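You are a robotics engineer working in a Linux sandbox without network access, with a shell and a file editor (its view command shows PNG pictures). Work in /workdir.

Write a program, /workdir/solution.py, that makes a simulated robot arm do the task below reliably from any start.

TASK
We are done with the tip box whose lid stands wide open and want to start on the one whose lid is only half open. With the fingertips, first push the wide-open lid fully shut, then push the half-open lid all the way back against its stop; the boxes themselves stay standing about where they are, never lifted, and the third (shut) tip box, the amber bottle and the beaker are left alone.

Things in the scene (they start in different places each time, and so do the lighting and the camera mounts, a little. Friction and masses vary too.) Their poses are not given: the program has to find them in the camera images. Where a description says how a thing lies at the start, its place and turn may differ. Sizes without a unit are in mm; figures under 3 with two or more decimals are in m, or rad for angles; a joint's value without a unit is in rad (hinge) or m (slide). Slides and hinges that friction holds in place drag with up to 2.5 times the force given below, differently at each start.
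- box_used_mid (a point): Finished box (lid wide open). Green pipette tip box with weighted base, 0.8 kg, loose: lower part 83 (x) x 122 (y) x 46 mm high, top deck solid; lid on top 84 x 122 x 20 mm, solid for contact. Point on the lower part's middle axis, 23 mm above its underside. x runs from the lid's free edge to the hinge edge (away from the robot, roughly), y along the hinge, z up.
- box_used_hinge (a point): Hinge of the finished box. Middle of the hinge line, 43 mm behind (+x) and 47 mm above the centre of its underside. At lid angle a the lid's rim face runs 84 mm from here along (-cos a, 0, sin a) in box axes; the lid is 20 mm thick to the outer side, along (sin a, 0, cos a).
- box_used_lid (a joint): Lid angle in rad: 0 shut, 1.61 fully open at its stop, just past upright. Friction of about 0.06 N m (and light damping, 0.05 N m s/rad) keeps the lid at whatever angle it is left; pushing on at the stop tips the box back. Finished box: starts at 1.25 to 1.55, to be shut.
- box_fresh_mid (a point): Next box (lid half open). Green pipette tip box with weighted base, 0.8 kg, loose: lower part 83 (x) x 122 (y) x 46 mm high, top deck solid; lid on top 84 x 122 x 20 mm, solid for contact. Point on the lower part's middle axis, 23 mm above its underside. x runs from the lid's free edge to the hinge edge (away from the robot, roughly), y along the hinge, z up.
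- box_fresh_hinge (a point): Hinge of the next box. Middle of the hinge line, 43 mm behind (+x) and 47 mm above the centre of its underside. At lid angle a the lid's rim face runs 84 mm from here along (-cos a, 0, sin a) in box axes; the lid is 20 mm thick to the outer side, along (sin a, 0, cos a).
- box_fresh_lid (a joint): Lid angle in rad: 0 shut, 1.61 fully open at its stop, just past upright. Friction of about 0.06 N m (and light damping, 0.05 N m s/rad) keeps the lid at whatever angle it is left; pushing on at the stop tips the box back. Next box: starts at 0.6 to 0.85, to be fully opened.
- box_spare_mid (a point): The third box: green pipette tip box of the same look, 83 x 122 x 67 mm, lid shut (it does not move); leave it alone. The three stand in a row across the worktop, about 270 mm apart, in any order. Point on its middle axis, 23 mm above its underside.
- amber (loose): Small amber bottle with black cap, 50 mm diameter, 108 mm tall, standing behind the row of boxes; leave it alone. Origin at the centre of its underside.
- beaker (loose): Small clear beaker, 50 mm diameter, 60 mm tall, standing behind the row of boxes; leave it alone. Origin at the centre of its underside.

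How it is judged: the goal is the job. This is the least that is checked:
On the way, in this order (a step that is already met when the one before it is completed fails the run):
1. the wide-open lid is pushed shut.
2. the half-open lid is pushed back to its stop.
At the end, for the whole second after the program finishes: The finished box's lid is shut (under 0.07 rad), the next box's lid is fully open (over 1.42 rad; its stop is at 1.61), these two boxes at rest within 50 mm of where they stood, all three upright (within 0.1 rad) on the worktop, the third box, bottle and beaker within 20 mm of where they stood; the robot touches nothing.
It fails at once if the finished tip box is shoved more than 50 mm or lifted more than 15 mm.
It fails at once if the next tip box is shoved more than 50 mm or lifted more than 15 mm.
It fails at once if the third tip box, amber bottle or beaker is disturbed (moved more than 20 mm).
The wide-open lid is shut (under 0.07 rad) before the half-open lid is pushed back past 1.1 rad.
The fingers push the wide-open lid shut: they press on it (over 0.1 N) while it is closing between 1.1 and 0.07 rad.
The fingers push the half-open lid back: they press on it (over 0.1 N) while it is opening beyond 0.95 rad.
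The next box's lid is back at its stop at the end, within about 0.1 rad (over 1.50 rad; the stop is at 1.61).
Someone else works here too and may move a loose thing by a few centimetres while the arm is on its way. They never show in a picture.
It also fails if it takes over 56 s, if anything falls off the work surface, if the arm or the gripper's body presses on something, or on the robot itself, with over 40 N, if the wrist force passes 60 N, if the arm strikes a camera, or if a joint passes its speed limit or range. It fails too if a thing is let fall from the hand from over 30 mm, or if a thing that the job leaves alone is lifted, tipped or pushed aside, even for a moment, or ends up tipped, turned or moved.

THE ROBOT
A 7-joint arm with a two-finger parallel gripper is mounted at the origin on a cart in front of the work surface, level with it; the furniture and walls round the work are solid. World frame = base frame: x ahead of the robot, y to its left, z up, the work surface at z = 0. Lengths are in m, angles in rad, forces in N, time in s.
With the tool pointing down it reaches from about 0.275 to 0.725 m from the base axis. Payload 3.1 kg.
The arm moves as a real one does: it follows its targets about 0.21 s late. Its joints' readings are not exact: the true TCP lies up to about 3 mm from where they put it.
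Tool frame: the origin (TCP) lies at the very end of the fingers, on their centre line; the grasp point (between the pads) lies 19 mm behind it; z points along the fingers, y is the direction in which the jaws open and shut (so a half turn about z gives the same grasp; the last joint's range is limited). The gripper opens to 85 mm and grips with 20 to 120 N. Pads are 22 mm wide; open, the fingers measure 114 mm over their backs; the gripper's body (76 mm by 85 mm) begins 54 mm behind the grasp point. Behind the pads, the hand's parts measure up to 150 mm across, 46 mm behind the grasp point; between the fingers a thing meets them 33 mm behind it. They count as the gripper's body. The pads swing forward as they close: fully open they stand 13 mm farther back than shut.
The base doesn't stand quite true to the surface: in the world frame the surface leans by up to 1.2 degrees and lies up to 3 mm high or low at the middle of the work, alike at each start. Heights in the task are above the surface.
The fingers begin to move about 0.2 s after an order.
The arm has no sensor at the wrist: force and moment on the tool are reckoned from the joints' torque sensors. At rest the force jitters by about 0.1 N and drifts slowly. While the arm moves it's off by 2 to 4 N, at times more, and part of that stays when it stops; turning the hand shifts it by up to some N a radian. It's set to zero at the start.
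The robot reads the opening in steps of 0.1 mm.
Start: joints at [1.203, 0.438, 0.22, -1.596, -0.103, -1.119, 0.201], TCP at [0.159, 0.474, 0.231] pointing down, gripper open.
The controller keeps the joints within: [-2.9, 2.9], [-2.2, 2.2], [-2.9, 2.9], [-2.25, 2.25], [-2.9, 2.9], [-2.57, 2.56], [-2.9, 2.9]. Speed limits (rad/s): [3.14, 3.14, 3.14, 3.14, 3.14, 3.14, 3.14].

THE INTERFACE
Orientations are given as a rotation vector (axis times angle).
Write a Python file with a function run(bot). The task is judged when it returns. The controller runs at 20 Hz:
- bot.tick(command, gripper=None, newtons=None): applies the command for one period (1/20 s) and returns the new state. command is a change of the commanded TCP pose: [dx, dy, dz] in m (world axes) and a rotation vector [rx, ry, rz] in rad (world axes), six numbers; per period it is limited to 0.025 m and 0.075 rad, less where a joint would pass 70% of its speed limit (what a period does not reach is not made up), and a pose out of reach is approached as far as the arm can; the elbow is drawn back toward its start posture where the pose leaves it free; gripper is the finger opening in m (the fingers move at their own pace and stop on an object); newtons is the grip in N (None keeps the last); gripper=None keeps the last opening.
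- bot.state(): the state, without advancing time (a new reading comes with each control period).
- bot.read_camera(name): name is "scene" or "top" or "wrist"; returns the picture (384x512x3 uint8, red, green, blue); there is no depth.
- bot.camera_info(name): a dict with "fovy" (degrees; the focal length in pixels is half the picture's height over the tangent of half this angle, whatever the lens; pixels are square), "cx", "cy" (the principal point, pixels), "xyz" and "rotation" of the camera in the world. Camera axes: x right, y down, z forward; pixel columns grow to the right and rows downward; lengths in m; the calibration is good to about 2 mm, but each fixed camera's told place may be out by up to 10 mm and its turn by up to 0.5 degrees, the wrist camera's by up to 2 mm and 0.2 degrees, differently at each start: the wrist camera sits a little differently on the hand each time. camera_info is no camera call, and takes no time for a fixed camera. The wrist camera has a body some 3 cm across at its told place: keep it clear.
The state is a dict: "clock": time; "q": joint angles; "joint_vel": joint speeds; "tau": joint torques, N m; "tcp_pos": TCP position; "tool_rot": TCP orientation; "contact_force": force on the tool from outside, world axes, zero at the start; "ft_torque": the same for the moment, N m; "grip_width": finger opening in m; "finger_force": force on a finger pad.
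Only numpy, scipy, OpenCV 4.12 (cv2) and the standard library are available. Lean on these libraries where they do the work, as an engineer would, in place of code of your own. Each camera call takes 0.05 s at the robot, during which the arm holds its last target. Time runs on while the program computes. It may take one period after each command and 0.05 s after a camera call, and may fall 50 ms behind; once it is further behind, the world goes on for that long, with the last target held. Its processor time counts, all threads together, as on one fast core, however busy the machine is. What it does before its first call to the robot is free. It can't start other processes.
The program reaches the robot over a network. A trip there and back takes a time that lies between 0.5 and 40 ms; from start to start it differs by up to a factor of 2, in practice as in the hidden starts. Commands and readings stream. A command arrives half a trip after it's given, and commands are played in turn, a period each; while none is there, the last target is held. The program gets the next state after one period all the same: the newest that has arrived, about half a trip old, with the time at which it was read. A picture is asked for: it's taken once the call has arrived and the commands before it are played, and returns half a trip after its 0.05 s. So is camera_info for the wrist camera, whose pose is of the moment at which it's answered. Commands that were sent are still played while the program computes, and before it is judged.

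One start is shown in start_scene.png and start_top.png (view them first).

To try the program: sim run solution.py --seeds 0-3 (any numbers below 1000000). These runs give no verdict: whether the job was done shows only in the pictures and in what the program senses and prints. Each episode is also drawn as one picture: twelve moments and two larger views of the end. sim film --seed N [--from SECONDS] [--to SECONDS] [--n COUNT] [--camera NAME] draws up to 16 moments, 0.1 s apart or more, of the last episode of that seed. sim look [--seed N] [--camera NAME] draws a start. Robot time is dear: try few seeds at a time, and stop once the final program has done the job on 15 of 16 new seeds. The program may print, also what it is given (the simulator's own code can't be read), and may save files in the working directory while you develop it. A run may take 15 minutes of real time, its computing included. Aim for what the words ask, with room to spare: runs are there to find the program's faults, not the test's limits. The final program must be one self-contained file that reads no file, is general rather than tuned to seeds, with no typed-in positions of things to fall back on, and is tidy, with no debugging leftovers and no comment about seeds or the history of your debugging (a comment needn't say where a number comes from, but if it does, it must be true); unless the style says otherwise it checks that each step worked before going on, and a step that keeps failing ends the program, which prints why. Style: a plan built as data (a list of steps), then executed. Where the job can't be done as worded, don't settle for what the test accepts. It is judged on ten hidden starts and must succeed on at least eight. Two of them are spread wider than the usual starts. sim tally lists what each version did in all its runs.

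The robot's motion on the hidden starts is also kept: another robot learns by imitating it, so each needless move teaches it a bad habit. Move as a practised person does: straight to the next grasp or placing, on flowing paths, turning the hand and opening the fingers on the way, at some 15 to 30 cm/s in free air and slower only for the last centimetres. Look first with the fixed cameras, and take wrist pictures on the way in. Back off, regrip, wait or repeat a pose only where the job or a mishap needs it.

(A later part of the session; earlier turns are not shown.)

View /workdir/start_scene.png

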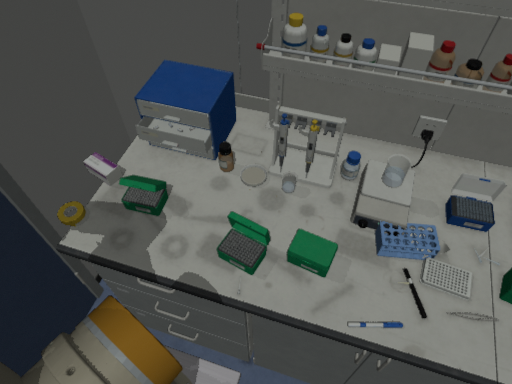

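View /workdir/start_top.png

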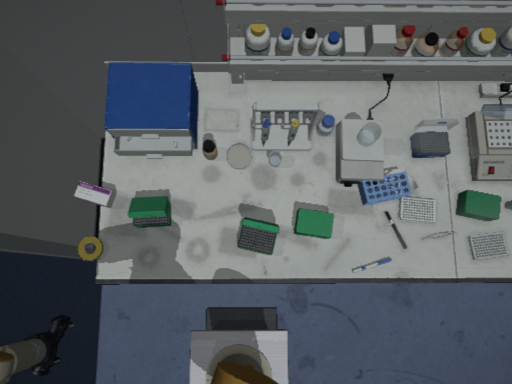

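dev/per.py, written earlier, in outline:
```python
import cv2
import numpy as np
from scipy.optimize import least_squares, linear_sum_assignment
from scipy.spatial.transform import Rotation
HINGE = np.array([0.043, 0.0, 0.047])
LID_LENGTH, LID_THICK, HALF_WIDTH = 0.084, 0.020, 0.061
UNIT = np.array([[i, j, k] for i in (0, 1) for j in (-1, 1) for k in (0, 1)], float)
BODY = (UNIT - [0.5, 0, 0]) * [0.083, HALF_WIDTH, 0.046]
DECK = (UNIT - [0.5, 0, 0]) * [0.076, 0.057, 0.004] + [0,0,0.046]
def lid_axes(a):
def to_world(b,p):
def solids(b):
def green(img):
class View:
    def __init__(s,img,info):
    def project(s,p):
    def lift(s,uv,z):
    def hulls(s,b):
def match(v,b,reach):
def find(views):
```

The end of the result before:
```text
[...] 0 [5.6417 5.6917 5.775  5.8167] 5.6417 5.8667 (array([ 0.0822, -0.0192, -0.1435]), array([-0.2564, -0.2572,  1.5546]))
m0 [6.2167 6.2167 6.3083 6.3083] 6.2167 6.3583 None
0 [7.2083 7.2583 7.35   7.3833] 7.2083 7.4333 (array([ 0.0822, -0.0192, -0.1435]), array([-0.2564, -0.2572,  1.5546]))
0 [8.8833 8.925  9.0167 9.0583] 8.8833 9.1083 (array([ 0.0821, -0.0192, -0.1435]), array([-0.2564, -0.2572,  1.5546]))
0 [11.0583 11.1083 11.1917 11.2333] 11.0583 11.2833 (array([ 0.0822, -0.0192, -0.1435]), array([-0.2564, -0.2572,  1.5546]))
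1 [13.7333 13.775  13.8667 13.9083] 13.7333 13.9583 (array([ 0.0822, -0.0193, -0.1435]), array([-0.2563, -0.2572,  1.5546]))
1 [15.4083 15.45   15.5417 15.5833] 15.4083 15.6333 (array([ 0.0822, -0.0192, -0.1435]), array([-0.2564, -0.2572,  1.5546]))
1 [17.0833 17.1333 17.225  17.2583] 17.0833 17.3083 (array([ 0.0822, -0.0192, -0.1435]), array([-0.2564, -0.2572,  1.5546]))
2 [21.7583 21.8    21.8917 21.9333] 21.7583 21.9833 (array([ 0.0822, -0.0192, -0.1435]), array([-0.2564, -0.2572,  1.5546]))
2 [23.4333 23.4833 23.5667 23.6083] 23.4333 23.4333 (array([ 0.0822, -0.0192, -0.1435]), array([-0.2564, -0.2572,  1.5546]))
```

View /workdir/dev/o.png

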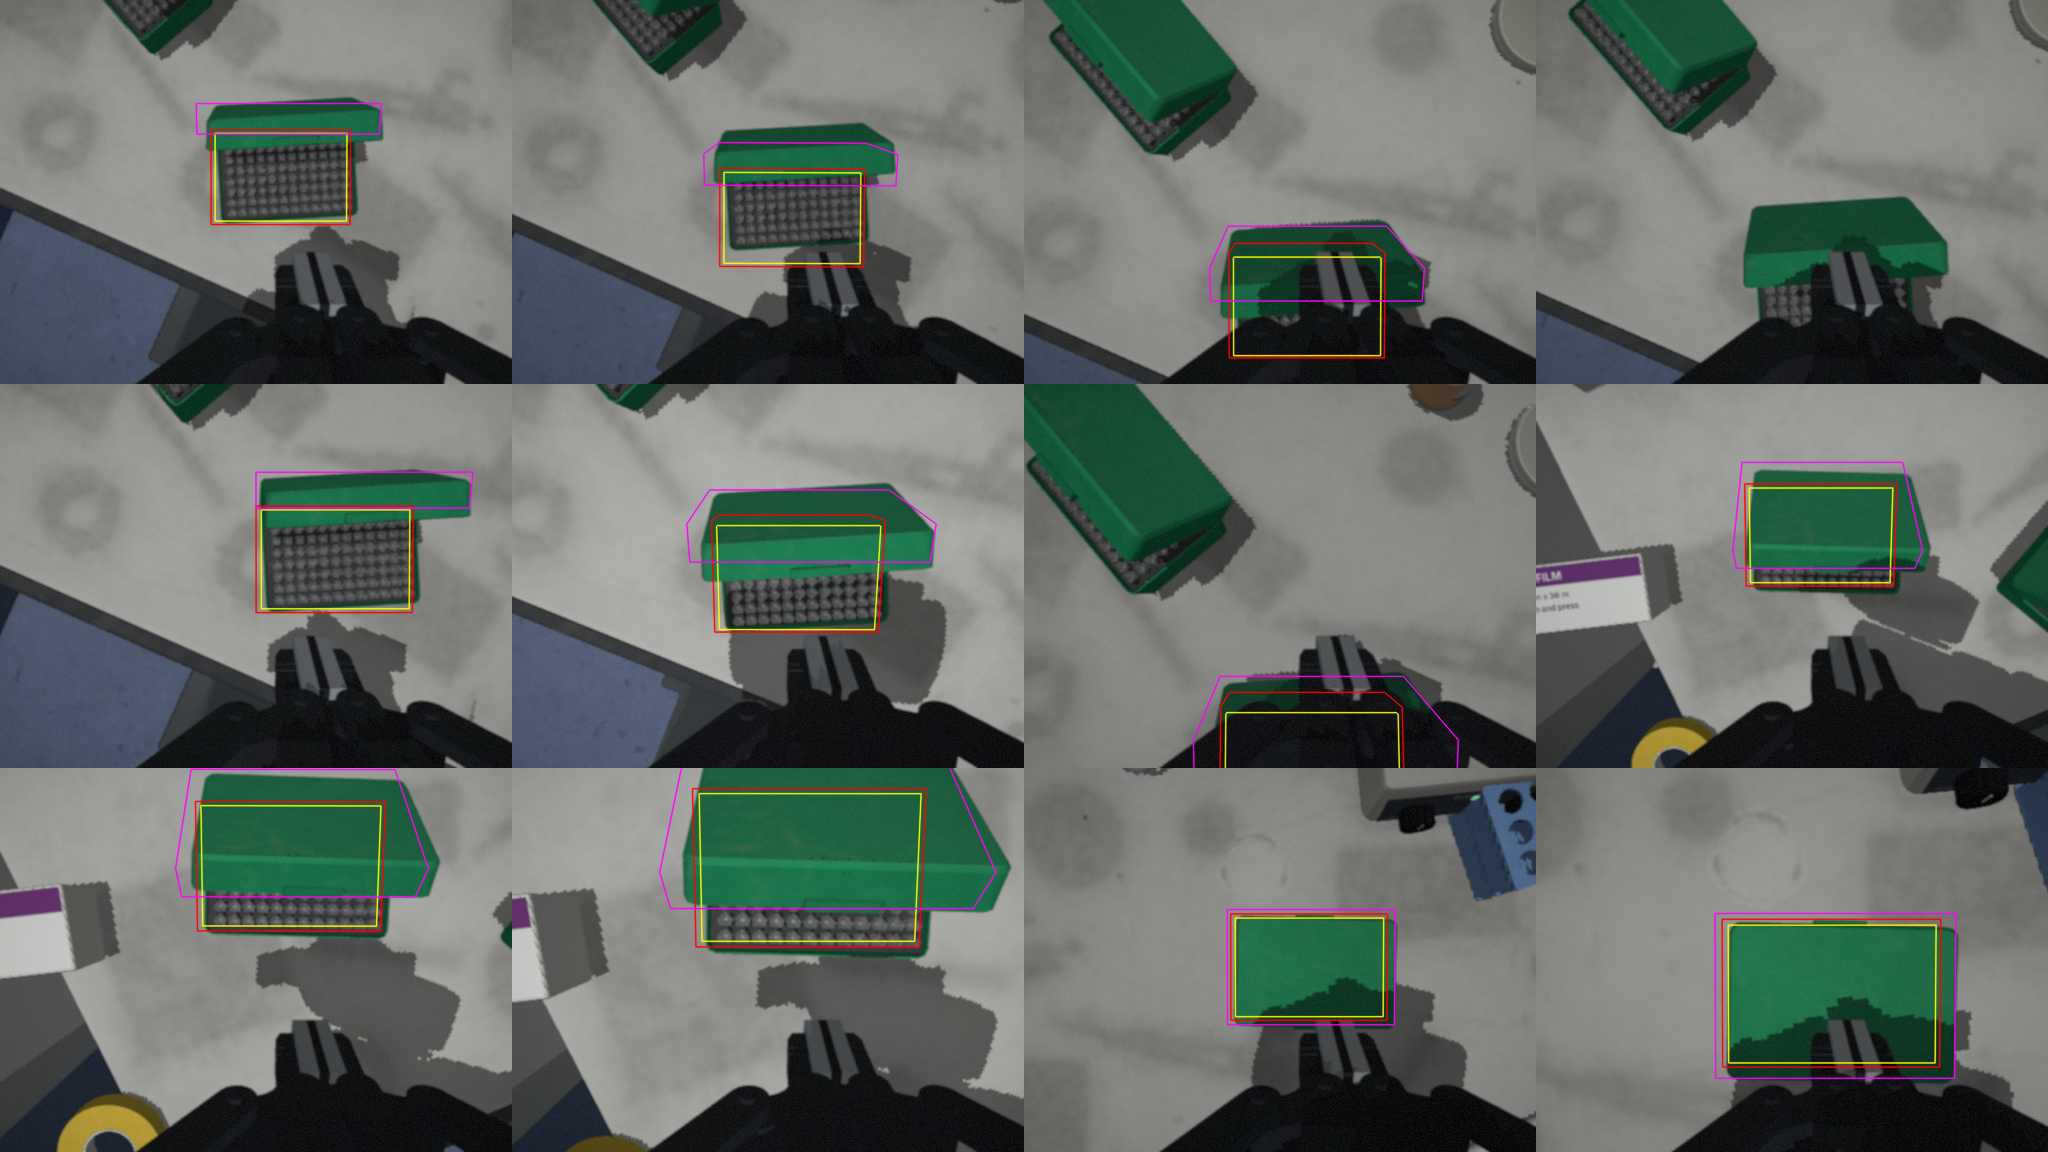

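```bash
cd /workdir; cat > dev/c.py <<'E'
import sys;sys.path.insert(0,'dev')
from per import *
import pickle
np.set_printoptions(precision=4,suppress=True,linewidth=160)
L=pickle.load(open('data/obs.pkl','rb'));P=L['pics']
o=[cv2.resize(P[k]['im'][y:y+240,140:500],None,fx=2.6,fy=2.6,interpolation=cv2.INTER_CUBIC) for k,y in((1,50),(6,70),(9,0),(12,110))]
g=[cv2.resize(np.dstack([green(P[k]['im'])*255]*3)[y:y+240,140:500],None,fx=2.6,fy=2.6,interpolation=cv2.INTER_NEAREST) for k,y in((1,50),(12,110))]
cv2.imwrite('dev/o.png',np.vstack([np.hstack(o[:2]),np.hstack(o[2:]),np.hstack(g)])[...,::-1])
S=L['st']
t=np.array([s['clock'] for s in S]);F=np.array([s['contact_force'] for s in S]);p=np.array([s['tcp_pos'] for s in S]);c=np.array([s['cmd'] for s in S]);q=np.array([s['q'] for s in S])
for i in range(0,len(S),5): print(round(t[i],2),p[i],(c[i]-p[i])*1000,F[i].round(1),S[i]['grip_width'],q[i].round(2))
E
python3 dev/c.py
```

View /workdir/dev/o.png

```text
0.54 [0.1577 0.4714 0.2294] [ 0.1384 -0.2533  0.0144] [-0.2 -1.3 -0.4] 0.085386 [ 1.2   0.44  0.22 -1.6  -0.1  -1.12  0.2 ]
0.79 [0.1578 0.4715 0.2302] [ 5.83   -9.862  -0.5528] [-0.4  0.6 -0.5] 0.07877400000000001 [ 1.2   0.44  0.22 -1.6  -0.1  -1.12  0.2 ]
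1.04 [0.1648 0.463  0.2316] [ 12.6374 -23.6317  -1.3582] [-1.3  1.2 -0.2] 0.042636 [ 1.2   0.42  0.2  -1.63 -0.1  -1.1   0.2 ]
1.29 [0.18   0.4402 0.2325] [ 18.2222 -34.5683  -1.304 ] [-1.4 -0.1  0.1] 0.0034200000000000003 [ 1.19  0.38  0.16 -1.69 -0.09 -1.05  0.2 ]
1.54 [0.2011 0.4067 0.2337] [ 23.4339 -43.7176  -1.3962] [-0.4 -0.  -0.8] 0.0 [ 1.17  0.33  0.11 -1.77 -0.07 -0.99  0.2 ]
1.79 [0.2276 0.3642 0.2352] [ 27.1017 -50.1379  -1.6254] [ 0.8  0.6 -0.6] 0.0 [ 1.14  0.27  0.04 -1.86 -0.06 -0.93  0.19]
2.04 [0.2578 0.3156 0.2368] [ 28.8651 -53.2552  -1.8317] [ 1.4  0.5 -0.6] 0.0 [ 1.09  0.22 -0.03 -1.95 -0.05 -0.86  0.17]
2.29 [0.2897 0.2642 0.2377] [ 28.436  -52.7779  -1.3142] [1.1 0.  0.1] 0.0 [ 1.02  0.18 -0.11 -2.01 -0.04 -0.8   0.13]
2.54 [0.3206 0.2135 0.239 ] [ 26.3664 -48.9052  -1.39  ] [ 1.8 -0.4  0.2] 0.0 [ 0.93  0.15 -0.17 -2.05 -0.02 -0.74  0.06]
2.79 [0.3488 0.1671 0.2403] [ 22.4805 -41.8864  -1.6378] [ 2.7 -1.   1.5] 0.0 [ 0.82  0.15 -0.23 -2.05  0.02 -0.7  -0.03]
3.04 [0.3701 0.1267 0.2415] [ 19.3444 -30.8663  -2.0381] [3.5 0.  1.6] 0.0 [ 0.7   0.15 -0.26 -2.05  0.07 -0.68 -0.12]
3.29 [0.3879 0.0977 0.2424] [ 12.2062 -19.2356  -2.4802] [ 2.5 -1.9  0.8] 0.0 [ 0.6   0.16 -0.27 -2.03  0.12 -0.66 -0.2 ]
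3.54 [0.3997 0.0797 0.2427] [ 3.1196 -5.5088 -2.7353] [ 2.7 -1.8  0.7] 0.0 [ 0.54  0.18 -0.27 -2.02  0.14 -0.66 -0.24]
3.79 [0.4034 0.0769 0.2419] [-0.6354 -2.7651 -1.903 ] [ 2.8 -2.5  0.4] 0.0 [ 0.51  0.18 -0.26 -2.02  0.15 -0.65 -0.25]
4.22 [0.4053 0.0775 0.2414] [-1.6472 -2.9413 -1.7551] [ 3.6 -1.2  1.2] 0.0 [ 0.5   0.18 -0.24 -2.02  0.14 -0.65 -0.25]
4.47 [0.4067 0.0781 0.2412] [ 24.316    8.6197 -13.5831] [ 3.  -2.8  2.2] 0.0 [ 0.49  0.18 -0.23 -2.02  0.14 -0.65 -0.25]
4.89 [0.4468 0.0951 0.2223] [ 27.0228  10.6801 -13.4067] [ 1.9 -1.9  0.6] 0.0 [ 0.44  0.29 -0.17 -1.94  0.15 -0.62 -0.24]
5.14 [0.4756 0.1102 0.2106] [ 18.5353   4.6512 -10.5819] [ 3.  -3.1 -0.2] 0.0 [ 0.41  0.35 -0.13 -1.89  0.15 -0.6  -0.22]
5.39 [0.4928 0.1164 0.2023] [ 1.3443 -1.564  -2.2621] [ 3.4 -1.8  1.4] 0.0 [ 0.39  0.39 -0.1  -1.85  0.13 -0.6  -0.21]
5.64 [0.4958 0.1176 0.2021] [-1.6889 -2.7539 -2.0573] [ 2.4 -2.4  0.8] 0.0 [ 0.38  0.39 -0.08 -1.85  0.12 -0.59 -0.2 ]
6.07 [0.4946 0.1173 0.2012] [-24.382   -3.3238  -1.1775] [ 4.4 -1.1  0.7] 0.0 [ 0.37  0.39 -0.07 -1.86  0.11 -0.59 -0.19]
6.41 [0.4541 0.1152 0.2022] [-34.3404  -3.238   -2.1529] [ 2.1 -2.9  1.4] 0.0 [ 0.42  0.32 -0.09 -1.98  0.1  -0.55 -0.16]
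6.66 [0.4205 0.1141 0.2025] [-32.9172  -3.3514  -2.473 ] [ 3.9 -0.8  1.2] 0.0 [ 0.49  0.26 -0.13 -2.07  0.09 -0.51 -0.12]
6.91 [0.393  0.1134 0.2028] [-6.4489 -2.6362 -2.8378] [ 2.7 -1.7  2.6] 0.0 [ 0.55  0.21 -0.16 -2.14  0.08 -0.49 -0.08]
7.16 [0.3889 0.1133 0.2019] [-2.3928 -2.6208 -1.8812] [ 3.  -1.9  1.8] 0.0 [ 0.56  0.21 -0.16 -2.15  0.08 -0.48 -0.07]
7.58 [0.3881 0.1133 0.2018] [ 3.4391 -4.5293 -3.7591] [ 4.5 -1.9  0.7] 0.0 [ 0.56  0.21 -0.17 -2.15  0.08 -0.48 -0.07]
7.83 [0.3945 0.1112 0.2012] [14.3366 -8.9932 -9.6566] [ 3.  -1.9  2.3] 0.0 [ 0.54  0.23 -0.15 -2.11  0.08 -0.52 -0.09]
8.08 [0.4112 0.1052 0.1935] [ 17.2706 -10.5334  -9.3301] [ 3.2 -1.3  0.7] 0.0 [ 0.47  0.3  -0.12 -2.02  0.08 -0.61 -0.12]
8.33 [0.4298 0.0986 0.1857] [ 9.2599 -8.0064 -5.6081] [ 3.3 -3.3  1.8] 0.0 [ 0.4   0.37 -0.08 -1.92  0.06 -0.71 -0.13]
8.58 [0.4393 0.0941 0.1819] [ 0.0749 -3.6897 -1.9069] [ 3.2 -1.8 -0.4] 0.0 [ 0.36  0.4  -0.05 -1.86  0.05 -0.76 -0.13]
8.83 [0.4403 0.0933 0.1817] [-0.9743 -2.8888 -1.6775] [ 2.7 -1.9 -0. ] 0.0 [ 0.35  0.41 -0.04 -1.86  0.04 -0.77 -0.13]
9.26 [0.4418 0.0934 0.1812] [ 1.0712 -1.3897 -2.0294] [ 2.2 -2.7  1. ] 0.0 [ 0.34  0.41 -0.02 -1.86  0.03 -0.77 -0.12]
9.51 [0.4451 0.095  0.1805] [11.2224  2.9588 -4.6395] [ 3.9 -2.7 -0.8] 0.0 [ 0.33  0.4  -0.02 -1.87  0.03 -0.75 -0.12]
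9.76 [0.4596 0.1001 0.1784] [16.5405  6.6875 -7.3204] [ 3.  -2.9  0.4] 0.0 [ 0.33  0.4  -0.01 -1.89  0.03 -0.68 -0.12]
10.01 [0.48   0.1094 0.1765] [ 17.1641   6.824  -10.5602] [ 1.6 -2.3 -0. ] 0.0 [ 0.32  0.4  -0.   -1.91  0.04 -0.58 -0.13]
10.26 [0.5001 0.1186 0.1714] [13.5656  4.9616 -9.53  ] [ 2.6 -3.4  1.5] 0.0 [ 0.31  0.42  0.01 -1.94  0.06 -0.47 -0.15]
10.51 [0.5159 0.1257 0.1675] [ 5.4468  1.2184 -7.4807] [ 2.2 -1.7  2.1] 0.0 [ 0.3   0.43  0.02 -1.95  0.07 -0.38 -0.17]
10.76 [0.5221 0.129  0.1631] [-0.5029 -1.9624 -3.1168] [ 2.  -2.4  2.6] 0.0 [ 0.3   0.44  0.02 -1.96  0.09 -0.34 -0.18]
11.01 [0.523  0.1296 0.1622] [-1.4803 -2.565  -2.2447] [ 2.7 -1.9  1.8] 0.0 [ 0.3   0.44  0.03 -1.96  0.09 -0.33 -0.18]
11.43 [0.523  0.1297 0.1618] [-1.3124  1.7944 -0.3716] [ 2.1 -2.1  1.3] 0.0 [ 0.3   0.44  0.03 -1.96  0.09 -0.33 -0.18]
11.68 [0.5225 0.1334 0.1624] [-0.2251 15.1976  4.7696] [ 3.7 -3.3  1.9] 0.0 [ 0.34  0.45 -0.   -1.95  0.08 -0.34 -0.12]
11.93 [0.5228 0.1513 0.1677] [ 0.2443 24.9414  8.7122] [ 4.2 -2.9  1.5] 0.0 [ 0.46  0.49 -0.08 -1.9   0.05 -0.38  0.04]
12.18 [0.5235 0.1792 0.176 ] [ 0.6854 30.7938 11.6375] [ 3.6 -3.6  0.2] 0.0 [ 0.6   0.53 -0.17 -1.8   0.02 -0.47  0.28]
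12.43 [0.5244 0.2133 0.1865] [ 0.8196 31.5552 12.7977] [ 5.2 -3.7  0.6] 0.0 [ 0.72  0.59 -0.22 -1.67 -0.01 -0.61  0.54]
12.68 [0.5258 0.2471 0.1977] [ 0.3511 28.4233 11.754 ] [ 3.3 -5.8  0.8] 0.0 [ 0.78  0.64 -0.23 -1.53 -0.04 -0.77  0.77]
12.93 [0.5273 0.2762 0.2078] [-0.4844 21.0596  8.9706] [ 3.9 -6.2  1.2] 0.0 [ 0.8   0.69 -0.2  -1.39 -0.06 -0.92  0.97]
13.18 [0.5271 0.299  0.2145] [0.0195 7.7523 5.435 ] [ 3.9 -6.5  1.3] 0.0 [ 0.8   0.72 -0.16 -1.29 -0.09 -1.03  1.1 ]
13.43 [0.5268 0.3097 0.2185] [ 0.3394 -2.6533  1.4567] [ 2.4 -5.7  1.1] 0.0 [ 0.79  0.73 -0.13 -1.24 -0.11 -1.08  1.16]
13.68 [0.529  0.3103 0.2196] [-1.8823 -3.2351  0.4123] [ 3.5 -7.1  0.5] 0.0 [ 0.78  0.73 -0.1  -1.24 -0.14 -1.09  1.19]
14.11 [0.5287 0.3096 0.2218] [-4.6549 -1.2115 -7.5501] [ 3.2 -5.5  1.1] 0.0 [ 0.76  0.71 -0.07 -1.26 -0.16 -1.09  1.2 ]
14.36 [0.5246 0.3102 0.2145] [-10.9791   2.8623 -19.7839] [ 4.3 -6.3  1.2] 0.0 [ 0.76  0.71 -0.05 -1.29 -0.18 -1.07  1.22]
14.61 [0.5162 0.314  0.1978] [-14.4823   4.4152 -25.4768] [ 5.  -7.4  1. ] 0.0 [ 0.77  0.71 -0.05 -1.34 -0.19 -1.02  1.26]
14.86 [0.5035 0.321  0.1756] [ -8.1442   0.225  -15.2642] [ 3.6 -7.   1.1] 0.0 [ 0.79  0.72 -0.04 -1.4  -0.2  -0.96  1.3 ]
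15.11 [0.4975 0.3236 0.1638] [-2.2958 -2.2723 -3.7993] [ 3.2 -7.5  1.8] 0.0 [ 0.8   0.72 -0.03 -1.43 -0.21 -0.93  1.32]
15.36 [0.4945 0.3264 0.16  ] [ 0.7087 -5.0723 -0.0016] [ 3.8 -7.   0.4] 0.0 [ 0.8   0.72 -0.02 -1.44 -0.23 -0.92  1.33]
15.78 [0.4966 0.324  0.1615] [-0.9959 -2.8589 -6.254 ] [ 5.4 -6.   0. ] 0.0 [ 0.78  0.71 -0.   -1.45 -0.24 -0.92  1.34]
16.03 [0.498  0.3245 0.1585] [ -0.9039  -4.0582 -19.5861] [ 4.4 -6.3  1.1] 0.0 [ 0.78  0.71  0.01 -1.46 -0.25 -0.91  1.35]
16.28 [0.4989 0.3234 0.141 ] [ -0.1479  -3.6597 -20.7081] [ 2.6 -6.1  0.4] 0.0 [ 0.77  0.74  0.01 -1.47 -0.26 -0.87  1.36]
16.53 [0.5002 0.3222 0.1223] [ -0.509   -2.9449 -12.0093] [ 4.2 -6.8  0.6] 0.0 [ 0.77  0.76  0.02 -1.49 -0.28 -0.83  1.38]
16.78 [0.501  0.3219 0.1132] [-1.2498 -2.5793 -3.2346] [ 3.7 -6.8 -0.6] 0.0 [ 0.76  0.78  0.02 -1.5  -0.29 -0.81  1.39]
17.03 [0.5011 0.3218 0.1117] [-1.3652 -2.5621 -1.6823] [ 4.1 -7.3  1.3] 0.0 [ 0.76  0.78  0.03 -1.5  -0.29 -0.81  1.39]
17.46 [0.5007 0.3215 0.1101] [-0.9372 -2.1741 10.4017] [ 3.6 -8.3  0.5] 0.0 [ 0.75  0.78  0.04 -1.51 -0.3  -0.81  1.4 ]
17.71 [0.499  0.3199 0.1228] [ 0.7655 -0.64   33.6281] [ 3.5 -5.8 -0.1] 0.0 [ 0.75  0.75  0.05 -1.5  -0.3  -0.84  1.4 ]
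17.96 [0.5021 0.321  0.1605] [-2.371  -1.7404 36.8411] [ 3.6 -7.3  0.8] 0.0 [ 0.73  0.7   0.07 -1.47 -0.3  -0.92  1.38]
18.21 [0.5027 0.321  0.1997] [-3.0045 -1.7251 19.6363] [ 2.3 -6.6  0.3] 0.0 [ 0.72  0.64  0.09 -1.43 -0.3  -1.01  1.36]
18.46 [0.502  0.3216 0.2192] [-2.1339 -8.7506  0.5668] [ 4.6 -7.1  1.9] 0.0 [ 0.71  0.62  0.11 -1.41 -0.3  -1.06  1.35]
18.71 [0.5012 0.3139 0.222 ] [ -1.0465 -26.9384  -3.0991] [ 3.1 -7.   0.4] 0.0 [ 0.7   0.6   0.11 -1.42 -0.29 -1.06  1.34]
18.96 [0.5016 0.2875 0.2209] [ -0.8005 -44.2893  -3.4465] [ 5.1 -7.2  0.8] 0.0 [ 0.67  0.57  0.09 -1.49 -0.29 -1.01  1.29]
19.21 [0.5025 0.2439 0.2199] [ -0.9745 -59.537   -4.4308] [ 5.6 -5.3  0.7] 0.0 [ 0.62  0.52  0.07 -1.59 -0.28 -0.94  1.21]
19.46 [0.5038 0.1853 0.2183] [ -1.2589 -70.7226  -5.2534] [ 4.2 -5.1  1.6] 0.0 [ 0.55  0.47  0.03 -1.69 -0.26 -0.86  1.09]
19.71 [0.505  0.1157 0.2163] [ -1.4464 -77.2593  -5.7885] [ 4.4 -5.2  0.5] 0.0 [ 0.43  0.42  0.01 -1.79 -0.24 -0.77  0.92]
19.96 [0.5061 0.0402 0.2139] [ -1.4532 -78.8171  -5.9652] [ 4.  -4.7  1.2] 0.0 [ 0.28  0.38 -0.   -1.86 -0.2  -0.7   0.7 ]
20.21 [ 0.5062 -0.0389  0.2116] [ -0.632  -72.6102  -6.1892] [ 3.1 -6.   0.7] 0.0 [ 0.09  0.36  0.01 -1.88 -0.15 -0.65  0.45]
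20.46 [ 0.5035 -0.1109  0.2091] [  2.9372 -64.3762  -5.811 ] [ 3.6 -5.   0.6] 0.0 [-0.12  0.36  0.04 -1.88 -0.09 -0.63  0.2 ]
20.71 [ 0.5071 -0.1745  0.2094] [  0.07   -51.0245  -7.7379] [ 4.4 -4.1  0.8] 0.0 [-0.3   0.38  0.09 -1.83 -0.04 -0.63 -0.01]
20.96 [ 0.5068 -0.2245  0.2075] [  0.7676 -34.2985  -6.989 ] [ 5.4 -5.4  3. ] 0.0 [-0.45  0.41  0.13 -1.78 -0.01 -0.65 -0.16]
21.21 [ 0.5067 -0.2576  0.2062] [  1.0834 -15.3325  -6.201 ] [ 3.9 -4.5  2.8] 0.0 [-0.54  0.43  0.16 -1.74  0.01 -0.67 -0.26]
21.46 [ 0.5085 -0.2692  0.2029] [-0.7533 -4.1464 -2.8538] [ 3.7 -3.3  0.1] 0.0 [-0.57  0.45  0.17 -1.72  0.01 -0.69 -0.29]
21.71 [ 0.5093 -0.2701  0.2021] [-1.4679 -3.2059 -2.127 ] [ 4.2 -4.  -0.3] 0.0 [-0.58  0.45  0.18 -1.71  0.01 -0.69 -0.3 ]
22.13 [ 0.5092 -0.2705  0.2017] [ -0.5097  -2.9597 -10.3079] [ 4.2 -4.1  0.5] 0.0 [-0.58  0.45  0.18 -1.71  0.01 -0.69 -0.3 ]
22.38 [ 0.5128 -0.2717  0.1926] [ -0.7928  -2.2302 -30.5495] [ 4.9 -4.1  2.3] 0.0 [-0.58  0.47  0.18 -1.72  0.01 -0.66 -0.3 ]
22.63 [ 0.5135 -0.2725  0.1619] [  2.1914  -1.9449 -33.339 ] [ 4.1 -5.4  1.2] 0.0 [-0.57  0.52  0.17 -1.74  0.01 -0.59 -0.3 ]
22.88 [ 0.5167 -0.2724  0.1299] [  0.9516  -2.2832 -19.3056] [ 4.4 -4.   1.6] 0.0 [-0.56  0.58  0.16 -1.76 -0.   -0.52 -0.3 ]
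23.13 [ 0.5187 -0.272   0.1141] [-0.995  -2.7497 -4.057 ] [ 4.5 -5.2  0.9] 0.0 [-0.56  0.61  0.16 -1.76 -0.   -0.48 -0.29]
23.38 [ 0.5194 -0.2723  0.1126] [-1.7299 -2.4738 -2.6417] [ 3.2 -4.5  1.1] 0.0 [-0.55  0.62  0.16 -1.76 -0.   -0.47 -0.29]
```

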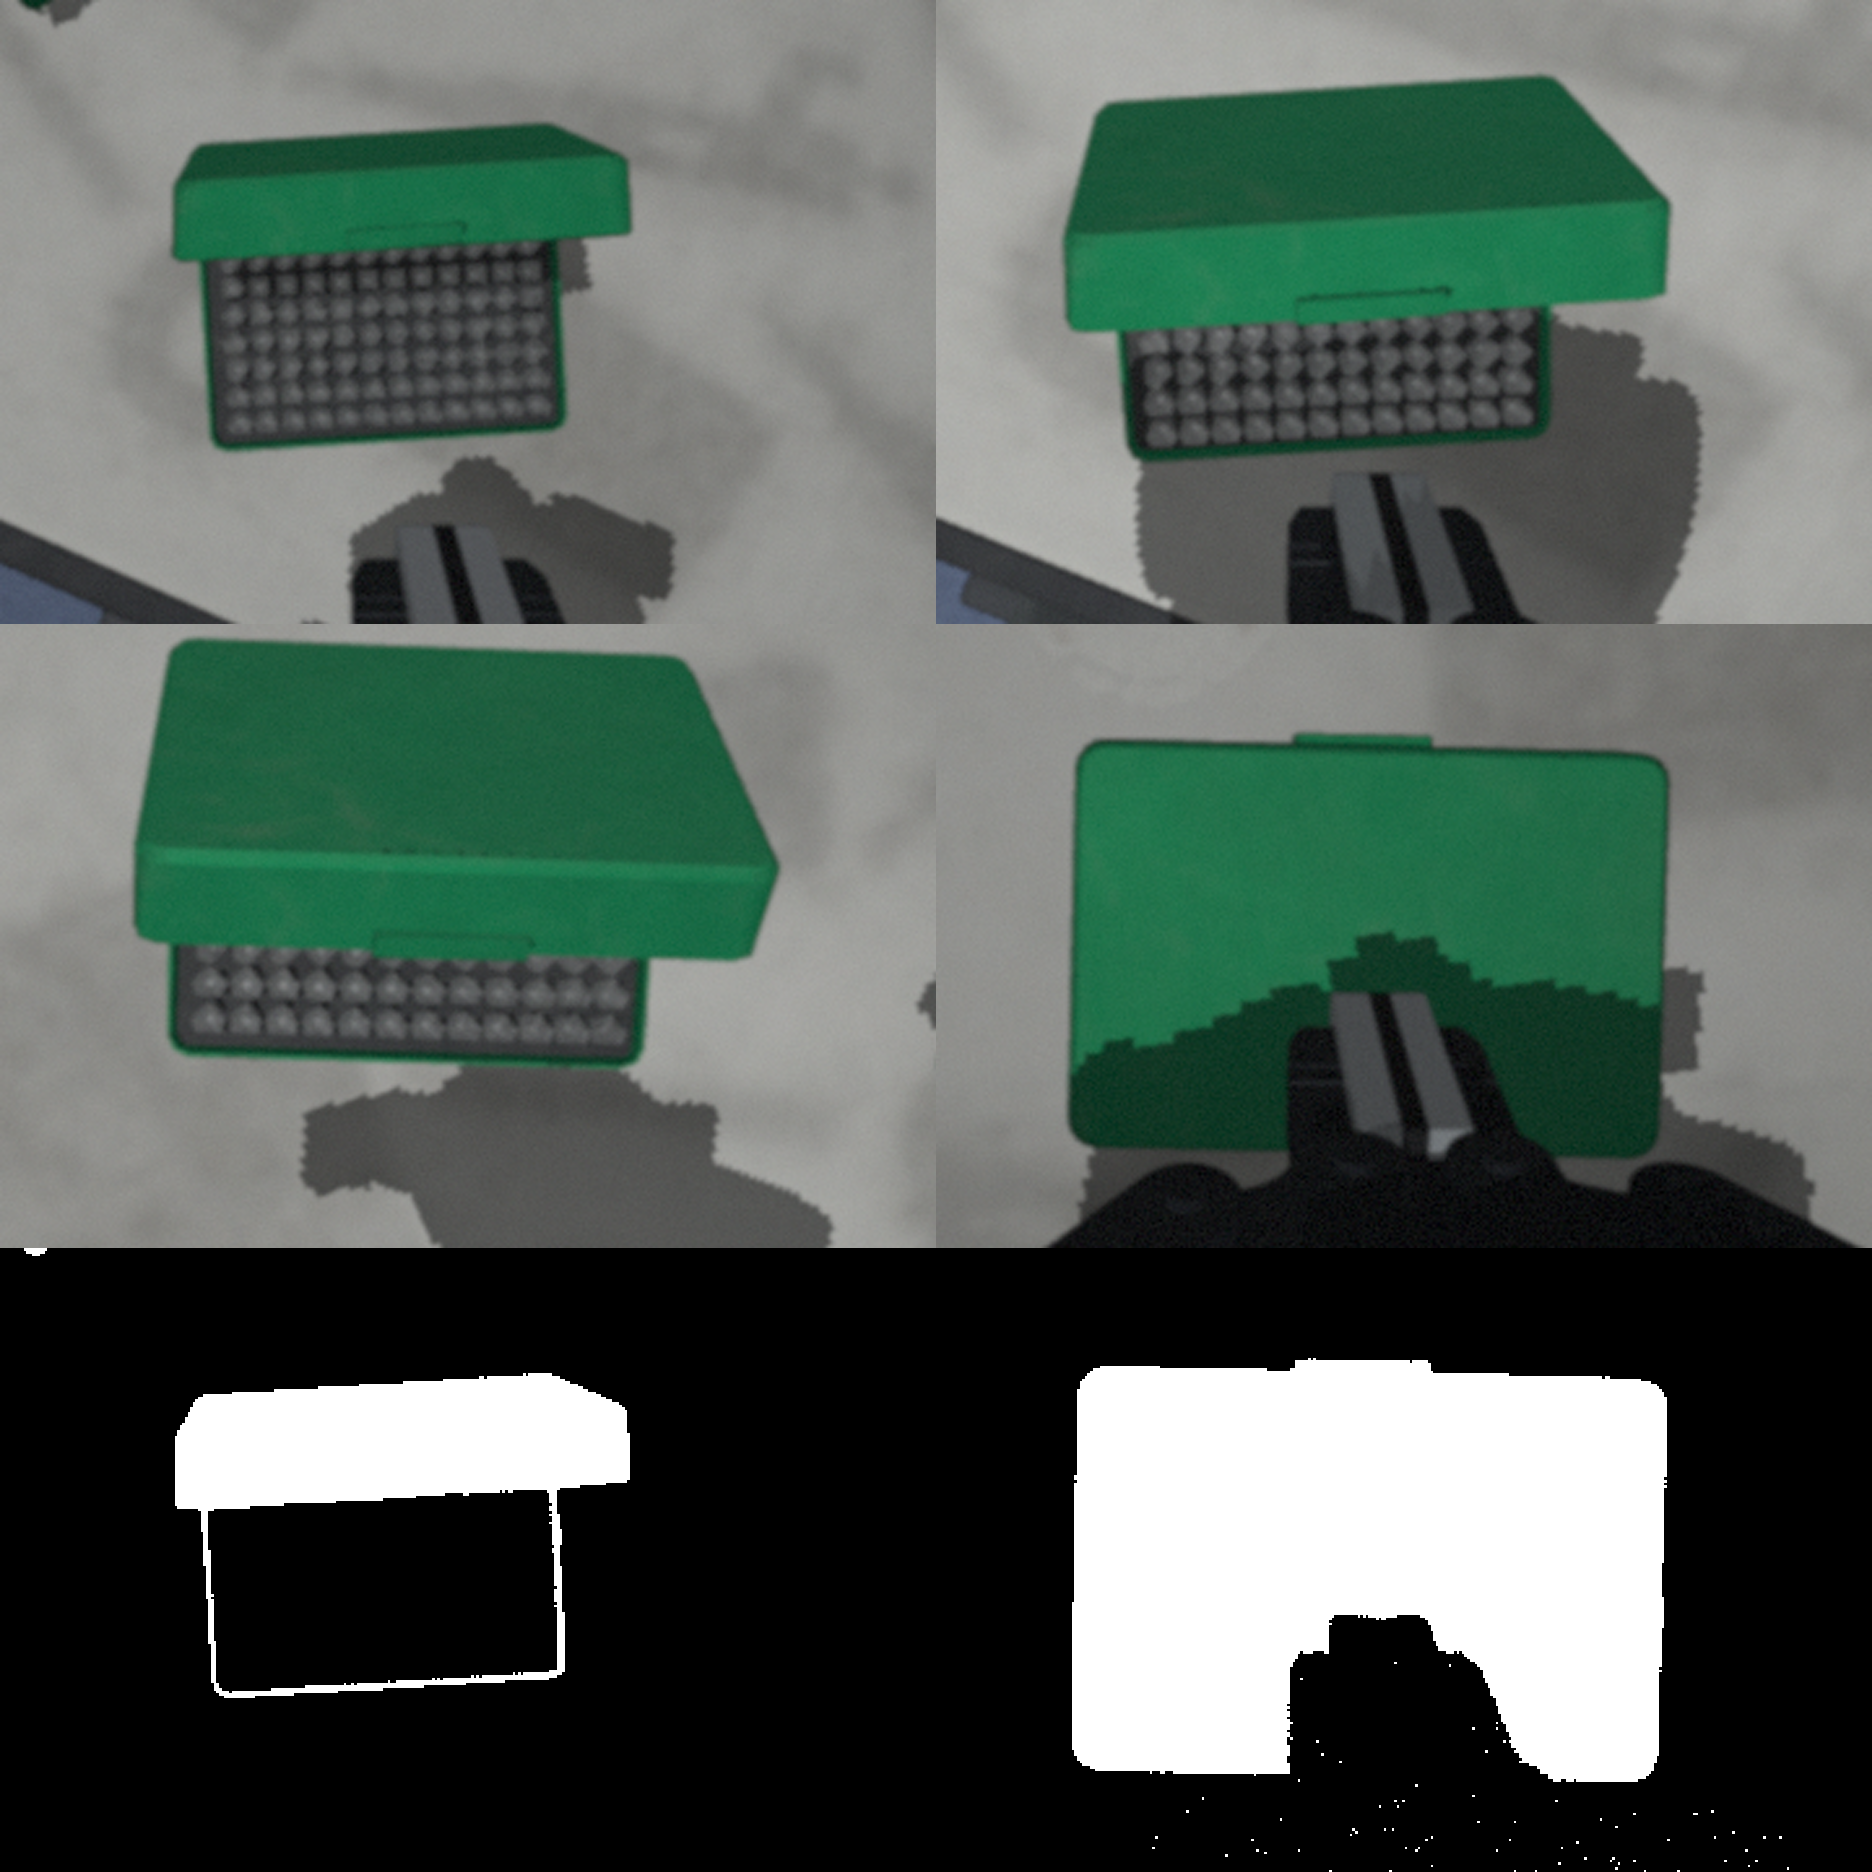

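```bash
cd /workdir; cat > dev/fit.py <<'E'
import sys;sys.path.insert(0,'dev')
from per import *
from scipy.spatial.transform import Slerp
import pickle,time
np.set_printoptions(precision=4,suppress=True,linewidth=160)
def ring(x0,x1,hw,z,c):
    return [(x,s*y,z) for s in (-1,1) for x,y in ((x0,hw-c),(x0+c,hw),(x1-c,hw),(x1,hw-c))]
G0=dict(bx=.0415,bw=.061,bh=.046,l0=.001,l1=.085,lw=.061,t0=0,t1=.020,f=.0015,taper=0.001,k1=0,tx=0,ty=0)
def verts(b,G):
    body=np.array(ring(-G['bx']+G['taper'],G['bx']-G['taper'],G['bw']-G['taper'],0,.003)+ring(-G['bx'],G['bx'],G['bw'],G['bh'],.003))
    f=G['f']
    lid=np.array(ring(G['l0'],G['l1'],G['lw'],G['t0'],.003)+ring(G['l0'],G['l1'],G['lw'],G['t1']-f,.003)+ring(G['l0']+f,G['l1']-f,G['lw']-f,G['t1'],.003))
    al,out=lid_axes(b[4])
    p=to_world(b,np.vstack([body,HINGE+lid@np.array([al,[0,1,0],out])]))
    return b[:3]+(p-b[:3])@Rotation.from_rotvec([G['tx'],G['ty'],0]).as_matrix().T
def edges(v):
    g=cv2.GaussianBlur(v.img,(3,3),0).astype(np.float32);s=g[...,1]-g[...,0]
    m=green(g)
    pts=np.vstack([c[:,0] for c in cv2.findContours(m,cv2.RETR_LIST,cv2.CHAIN_APPROX_NONE)[0] if len(c)>30])
    pts=pts[(pts.min(1)>3)&(pts[:,0]<508)&(pts[:,1]<380)]
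    hand=np.zeros(m.shape,np.uint8);cv2.fillPoly(hand,[np.int32([(265,242),(365,242),(385,305),(512,305),(512,384),(100,384),(200,305),(262,305)])],1)
    pts=pts[hand[pts[:,1],pts[:,0]]==0]
    sm=cv2.GaussianBlur(m.astype(np.float32),(5,5),0)
    n=-np.c_[cv2.Sobel(sm,-1,1,0)[pts[:,1],pts[:,0]],cv2.Sobel(sm,-1,0,1)[pts[:,1],pts[:,0]]]
    n/=np.linalg.norm(n,axis=1,keepdims=True)+1e-6
    return pts+0.5*n,n
def proj(v,p,G):
    q=(p-v.pos)@v.R;x=q[:,:2]/q[:,2:]
    return x*(1+G['k1']*(x**2).sum(1,keepdims=True))*v.f+v.c
def assoc(v,b,G,gate):
    uv=proj(v,verts(b,G),G);E=[]
    for lo,hi in((0,16),(16,40)):
        h=cv2.convexHull(uv[lo:hi].astype(np.float32),returnPoints=False)[:,0]+lo;E.append(np.c_[h,np.roll(h,-1)])
    E=np.vstack(E);A=uv[E[:,0]];d=uv[E[:,1]]-A;l=np.linalg.norm(d,axis=1);k=l>10
    E,A,d,l=E[k],A[k],d[k]/l[k,None],l[k];nn=np.c_[d[:,1],-d[:,0]]
    D=np.abs(v.pts@nn.T-(A*nn).sum(1));al=v.pts@d.T-(A*d).sum(1)
    D[(al<2)|(al>l-2)|(v.n@nn.T<.8)]=1e3
    k=D.min(1)<gate
    return v.pts[k],E[D.argmin(1)[k]]
def res(v,b,G,A):
    uv=proj(v,verts(b,G),G);p,E=A;a=uv[E[:,0]];d=uv[E[:,1]]-a
    return ((p-a)[:,0]*d[:,1]-(p-a)[:,1]*d[:,0])/np.linalg.norm(d,axis=1)
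def refine(v,b,G):
    b0=b.copy()
    for gate in (25,15,8,4,3):
        A=assoc(v,b,G,gate)
        b=least_squares(lambda x:np.r_[res(v,x,G,A),(x-b0)/[.02,.02,.005,.1,.1]],b,loss='soft_l1',f_scale=gate/4,x_scale=[1,1,1,10,10],max_nfev=5).x
    A=assoc(v,b,G,3)
    return b,len(A[0]),res(v,b,G,A).std(),res(v,b,G,A).mean()
def mk(im,info):
    v=View(im,info);v.pts,v.n=edges(v);return v
if __name__=='__main__':
    L=pickle.load(open('data/obs.pkl','rb'));P=L['pics']
    V=[];B=np.array(L['bs'])
    for k in (1,3,5,6,8,9,10,11,12):
        p=P[k];v=mk(p['im'],p['i1']);t=time.time();r=refine(v,L['bs'][p['tag']],G0);print(k,p['tag'],r,time.time()-t);V.append((p['tag'],v));B[p['tag']]=r[0]
    G=dict(G0);keys=list(G0);sig=np.array([.001]*10+[.1,.02,.02])
    for it in range(3):
        A=[assoc(v,B[t],G,4) for t,v in V]
        def f(x):
            g=dict(zip(keys,x[15:]));b=x[:15].reshape(3,5)
            return np.concatenate([res(v,b[t],g,a) for (t,v),a in zip(V,A)]+[(x[15:]-list(G0.values()))/sig*3,[b[2,4]*1000]])
        r=least_squares(f,np.r_[B.ravel(),list(G.values())],loss='soft_l1',x_scale='jac');B=r.x[:15].reshape(3,5);G=dict(zip(keys,r.x[15:]))
    print(B,{k:round(float(x),4) for k,x in G.items()},r.fun.std())
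    for t,v in V: print(t,refine(v,B[t],G))
    S=L['st']+[p['st'] for p in P];S=list({s['clock']:s for s in S}.values());S.sort(key=lambda s:s['clock'])
    T=np.array([s['clock'] for s in S]);X=np.array([s['tcp_pos'] for s in S]);sl=Slerp(T,Rotation.from_rotvec([s['tool_rot'] for s in S]))
    s=P[0]['st'];R0=Rotation.from_rotvec(s['tool_rot']);hp=R0.inv().apply(P[0]['i1']['xyz']-s['tcp_pos']);hr=R0.inv()*Rotation.from_rotvec(P[0]['i1']['rotation'])
    for k in (2,4):
        for dt in (0,.025,.05,.075,.1):
            t=P[k]['c'][2]-dt;R=sl(t);x=np.array([np.interp(t,T,c) for c in X.T])
            print(k,dt,refine(mk(P[k]['im'],dict(P[0]['i1'],xyz=x+R.apply(hp),rotation=(R*hr).as_rotvec())),B[0],G))
E
python3 dev/fit.py
```

```text
1 0 (array([ 0.4455,  0.0862, -0.0079,  0.4801,  1.2681]), 614, np.float64(0.46169598174524373), np.float64(-0.002604275587272093)) 0.03261971473693848
3 0 (array([0.4413, 0.094 , 0.0174, 0.4863, 1.3307]), 258, np.float64(0.7120324749045553), np.float64(-0.04389545625022423)) 0.027582883834838867
5 0 (array([ 0.445 ,  0.0862, -0.006 ,  0.4811,  1.2686]), 738, np.float64(0.4306268419896205), np.float64(-0.005496318210812461)) 0.027512073516845703
6 0 (array([ 0.4437,  0.0855, -0.0062,  0.4806,  1.2657]), 710, np.float64(0.7413947979688629), np.float64(0.055162851974875665)) 0.025127172470092773
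8 1 (array([ 0.5548,  0.2865, -0.0082, -0.4437,  0.8088]), 621, np.float64(0.737735365762935), np.float64(0.12285258928018028)) 0.028501510620117188
9 1 (array([ 0.5577,  0.2862, -0.0033, -0.4491,  0.8119]), 823, np.float64(0.9532202539345374), np.float64(0.1424057587218004)) 0.028071880340576172
10 1 (array([ 0.5614,  0.294 ,  0.0105, -0.4447,  0.7952]), 569, np.float64(1.0768705226163378), np.float64(0.09494895589764246)) 0.03149151802062988
11 2 (array([ 0.5245, -0.2787, -0.0093, -0.1655,  0.018 ]), 385, np.float64(0.4528024214737622), np.float64(-0.03333944662545122)) 0.0264589786529541
12 2 (array([ 0.5243, -0.2784, -0.0059, -0.163 ,  0.0268]), 463, np.float64(0.3652431851749966), np.float64(-0.005162039312219748)) 0.03409695625305176
[[ 0.447   0.0884  0.0022  0.4838  1.3089]
 [ 0.5634  0.2924  0.0214 -0.4458  0.777 ]
 [ 0.5239 -0.278   0.0035 -0.1597  0.0036]] {'bx': 0.0421, 'bw': 0.0603, 'bh': 0.0462, 'l0': -0.0006, 'l1': 0.0817, 'lw': 0.06, 't0': -0.0037, 't1': 0.0177, 'f': 0.0036, 'taper': 0.001, 'k1': -0.0818, 'tx': 0.0237, 'ty': -0.0186} 1.0088110029719561
0 (array([0.4473, 0.0882, 0.0002, 0.4836, 1.3104]), 602, np.float64(0.392456063494724), np.float64(-0.0017018173998623468))
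0 (array([0.4468, 0.0886, 0.0014, 0.4812, 1.3012]), 272, np.float64(0.44797746736713195), np.float64(0.003923731261918303))
0 (array([0.4467, 0.0883, 0.0032, 0.4855, 1.3113]), 718, np.float64(0.6162190069715804), np.float64(-0.007255712458285017))
0 (array([0.4471, 0.0884, 0.0024, 0.4814, 1.3057]), 704, np.float64(0.7083610041891607), np.float64(0.05026018454883432))
1 (array([ 0.5579,  0.2876,  0.0031, -0.4441,  0.7983]), 621, np.float64(0.8622004229676027), np.float64(0.05744722090922998))
1 (array([ 0.56  ,  0.2874,  0.009 , -0.4407,  0.8081]), 807, np.float64(1.0898310182773112), np.float64(0.0402072415327089))
1 (array([ 0.5638,  0.2936,  0.0226, -0.443 ,  0.7751]), 642, np.float64(0.8645147665147095), np.float64(-0.009994371234471416))
2 (array([ 0.5239, -0.2779,  0.001 , -0.1596, -0.0033]), 389, np.float64(0.49649356127610855), np.float64(-0.004692734513119203))
2 (array([ 0.5239, -0.2779,  0.0033, -0.1597,  0.0269]), 474, np.float64(0.4196564116156244), np.float64(-0.003418004448025241))
2 0 (array([ 0.4527,  0.0917, -0.0041,  0.4833,  1.309 ]), 525, np.float64(0.40731525799200186), np.float64(0.0018904724942667816))
2 0.025 (array([ 0.4493,  0.0903, -0.0026,  0.4829,  1.3087]), 525, np.float64(0.4076123336901631), np.float64(0.0020464336108387098))
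2 0.05 (array([ 0.446 ,  0.0888, -0.0011,  0.4825,  1.3085]), 526, np.float64(0.41072590737325454), np.float64(0.0017612882924140057))
2 0.075 (array([0.4426, 0.0874, 0.0004, 0.4822, 1.3082]), 526, np.float64(0.4111506808515559), np.float64(0.0021960581379341956))
2 0.1 (array([0.4392, 0.0859, 0.0019, 0.4819, 1.3079]), 526, np.float64(0.4116597642876084), np.float64(0.0028519717986178984))
4 0 (array([0.45  , 0.0938, 0.0044, 0.4777, 1.1136]), 320, np.float64(0.9599485902560538), np.float64(0.010639303578991033))
4 0.025 (array([0.4418, 0.0878, 0.0017, 0.4778, 1.3085]), 356, np.float64(0.5322376084568818), np.float64(0.016256405114671586))
4 0.05 (array([0.4454, 0.0879, 0.0016, 0.4777, 1.3086]), 356, np.float64(0.5322489870062007), np.float64(0.016226541414486536))
4 0.075 (array([0.449 , 0.0879, 0.0015, 0.4777, 1.3087]), 356, np.float64(0.5322602845038431), np.float64(0.01619903427783065))
4 0.1 (array([0.4523, 0.0879, 0.0014, 0.4774, 1.3088]), 356, np.float64(0.5332325191958898), np.float64(0.016007697252562767))
```

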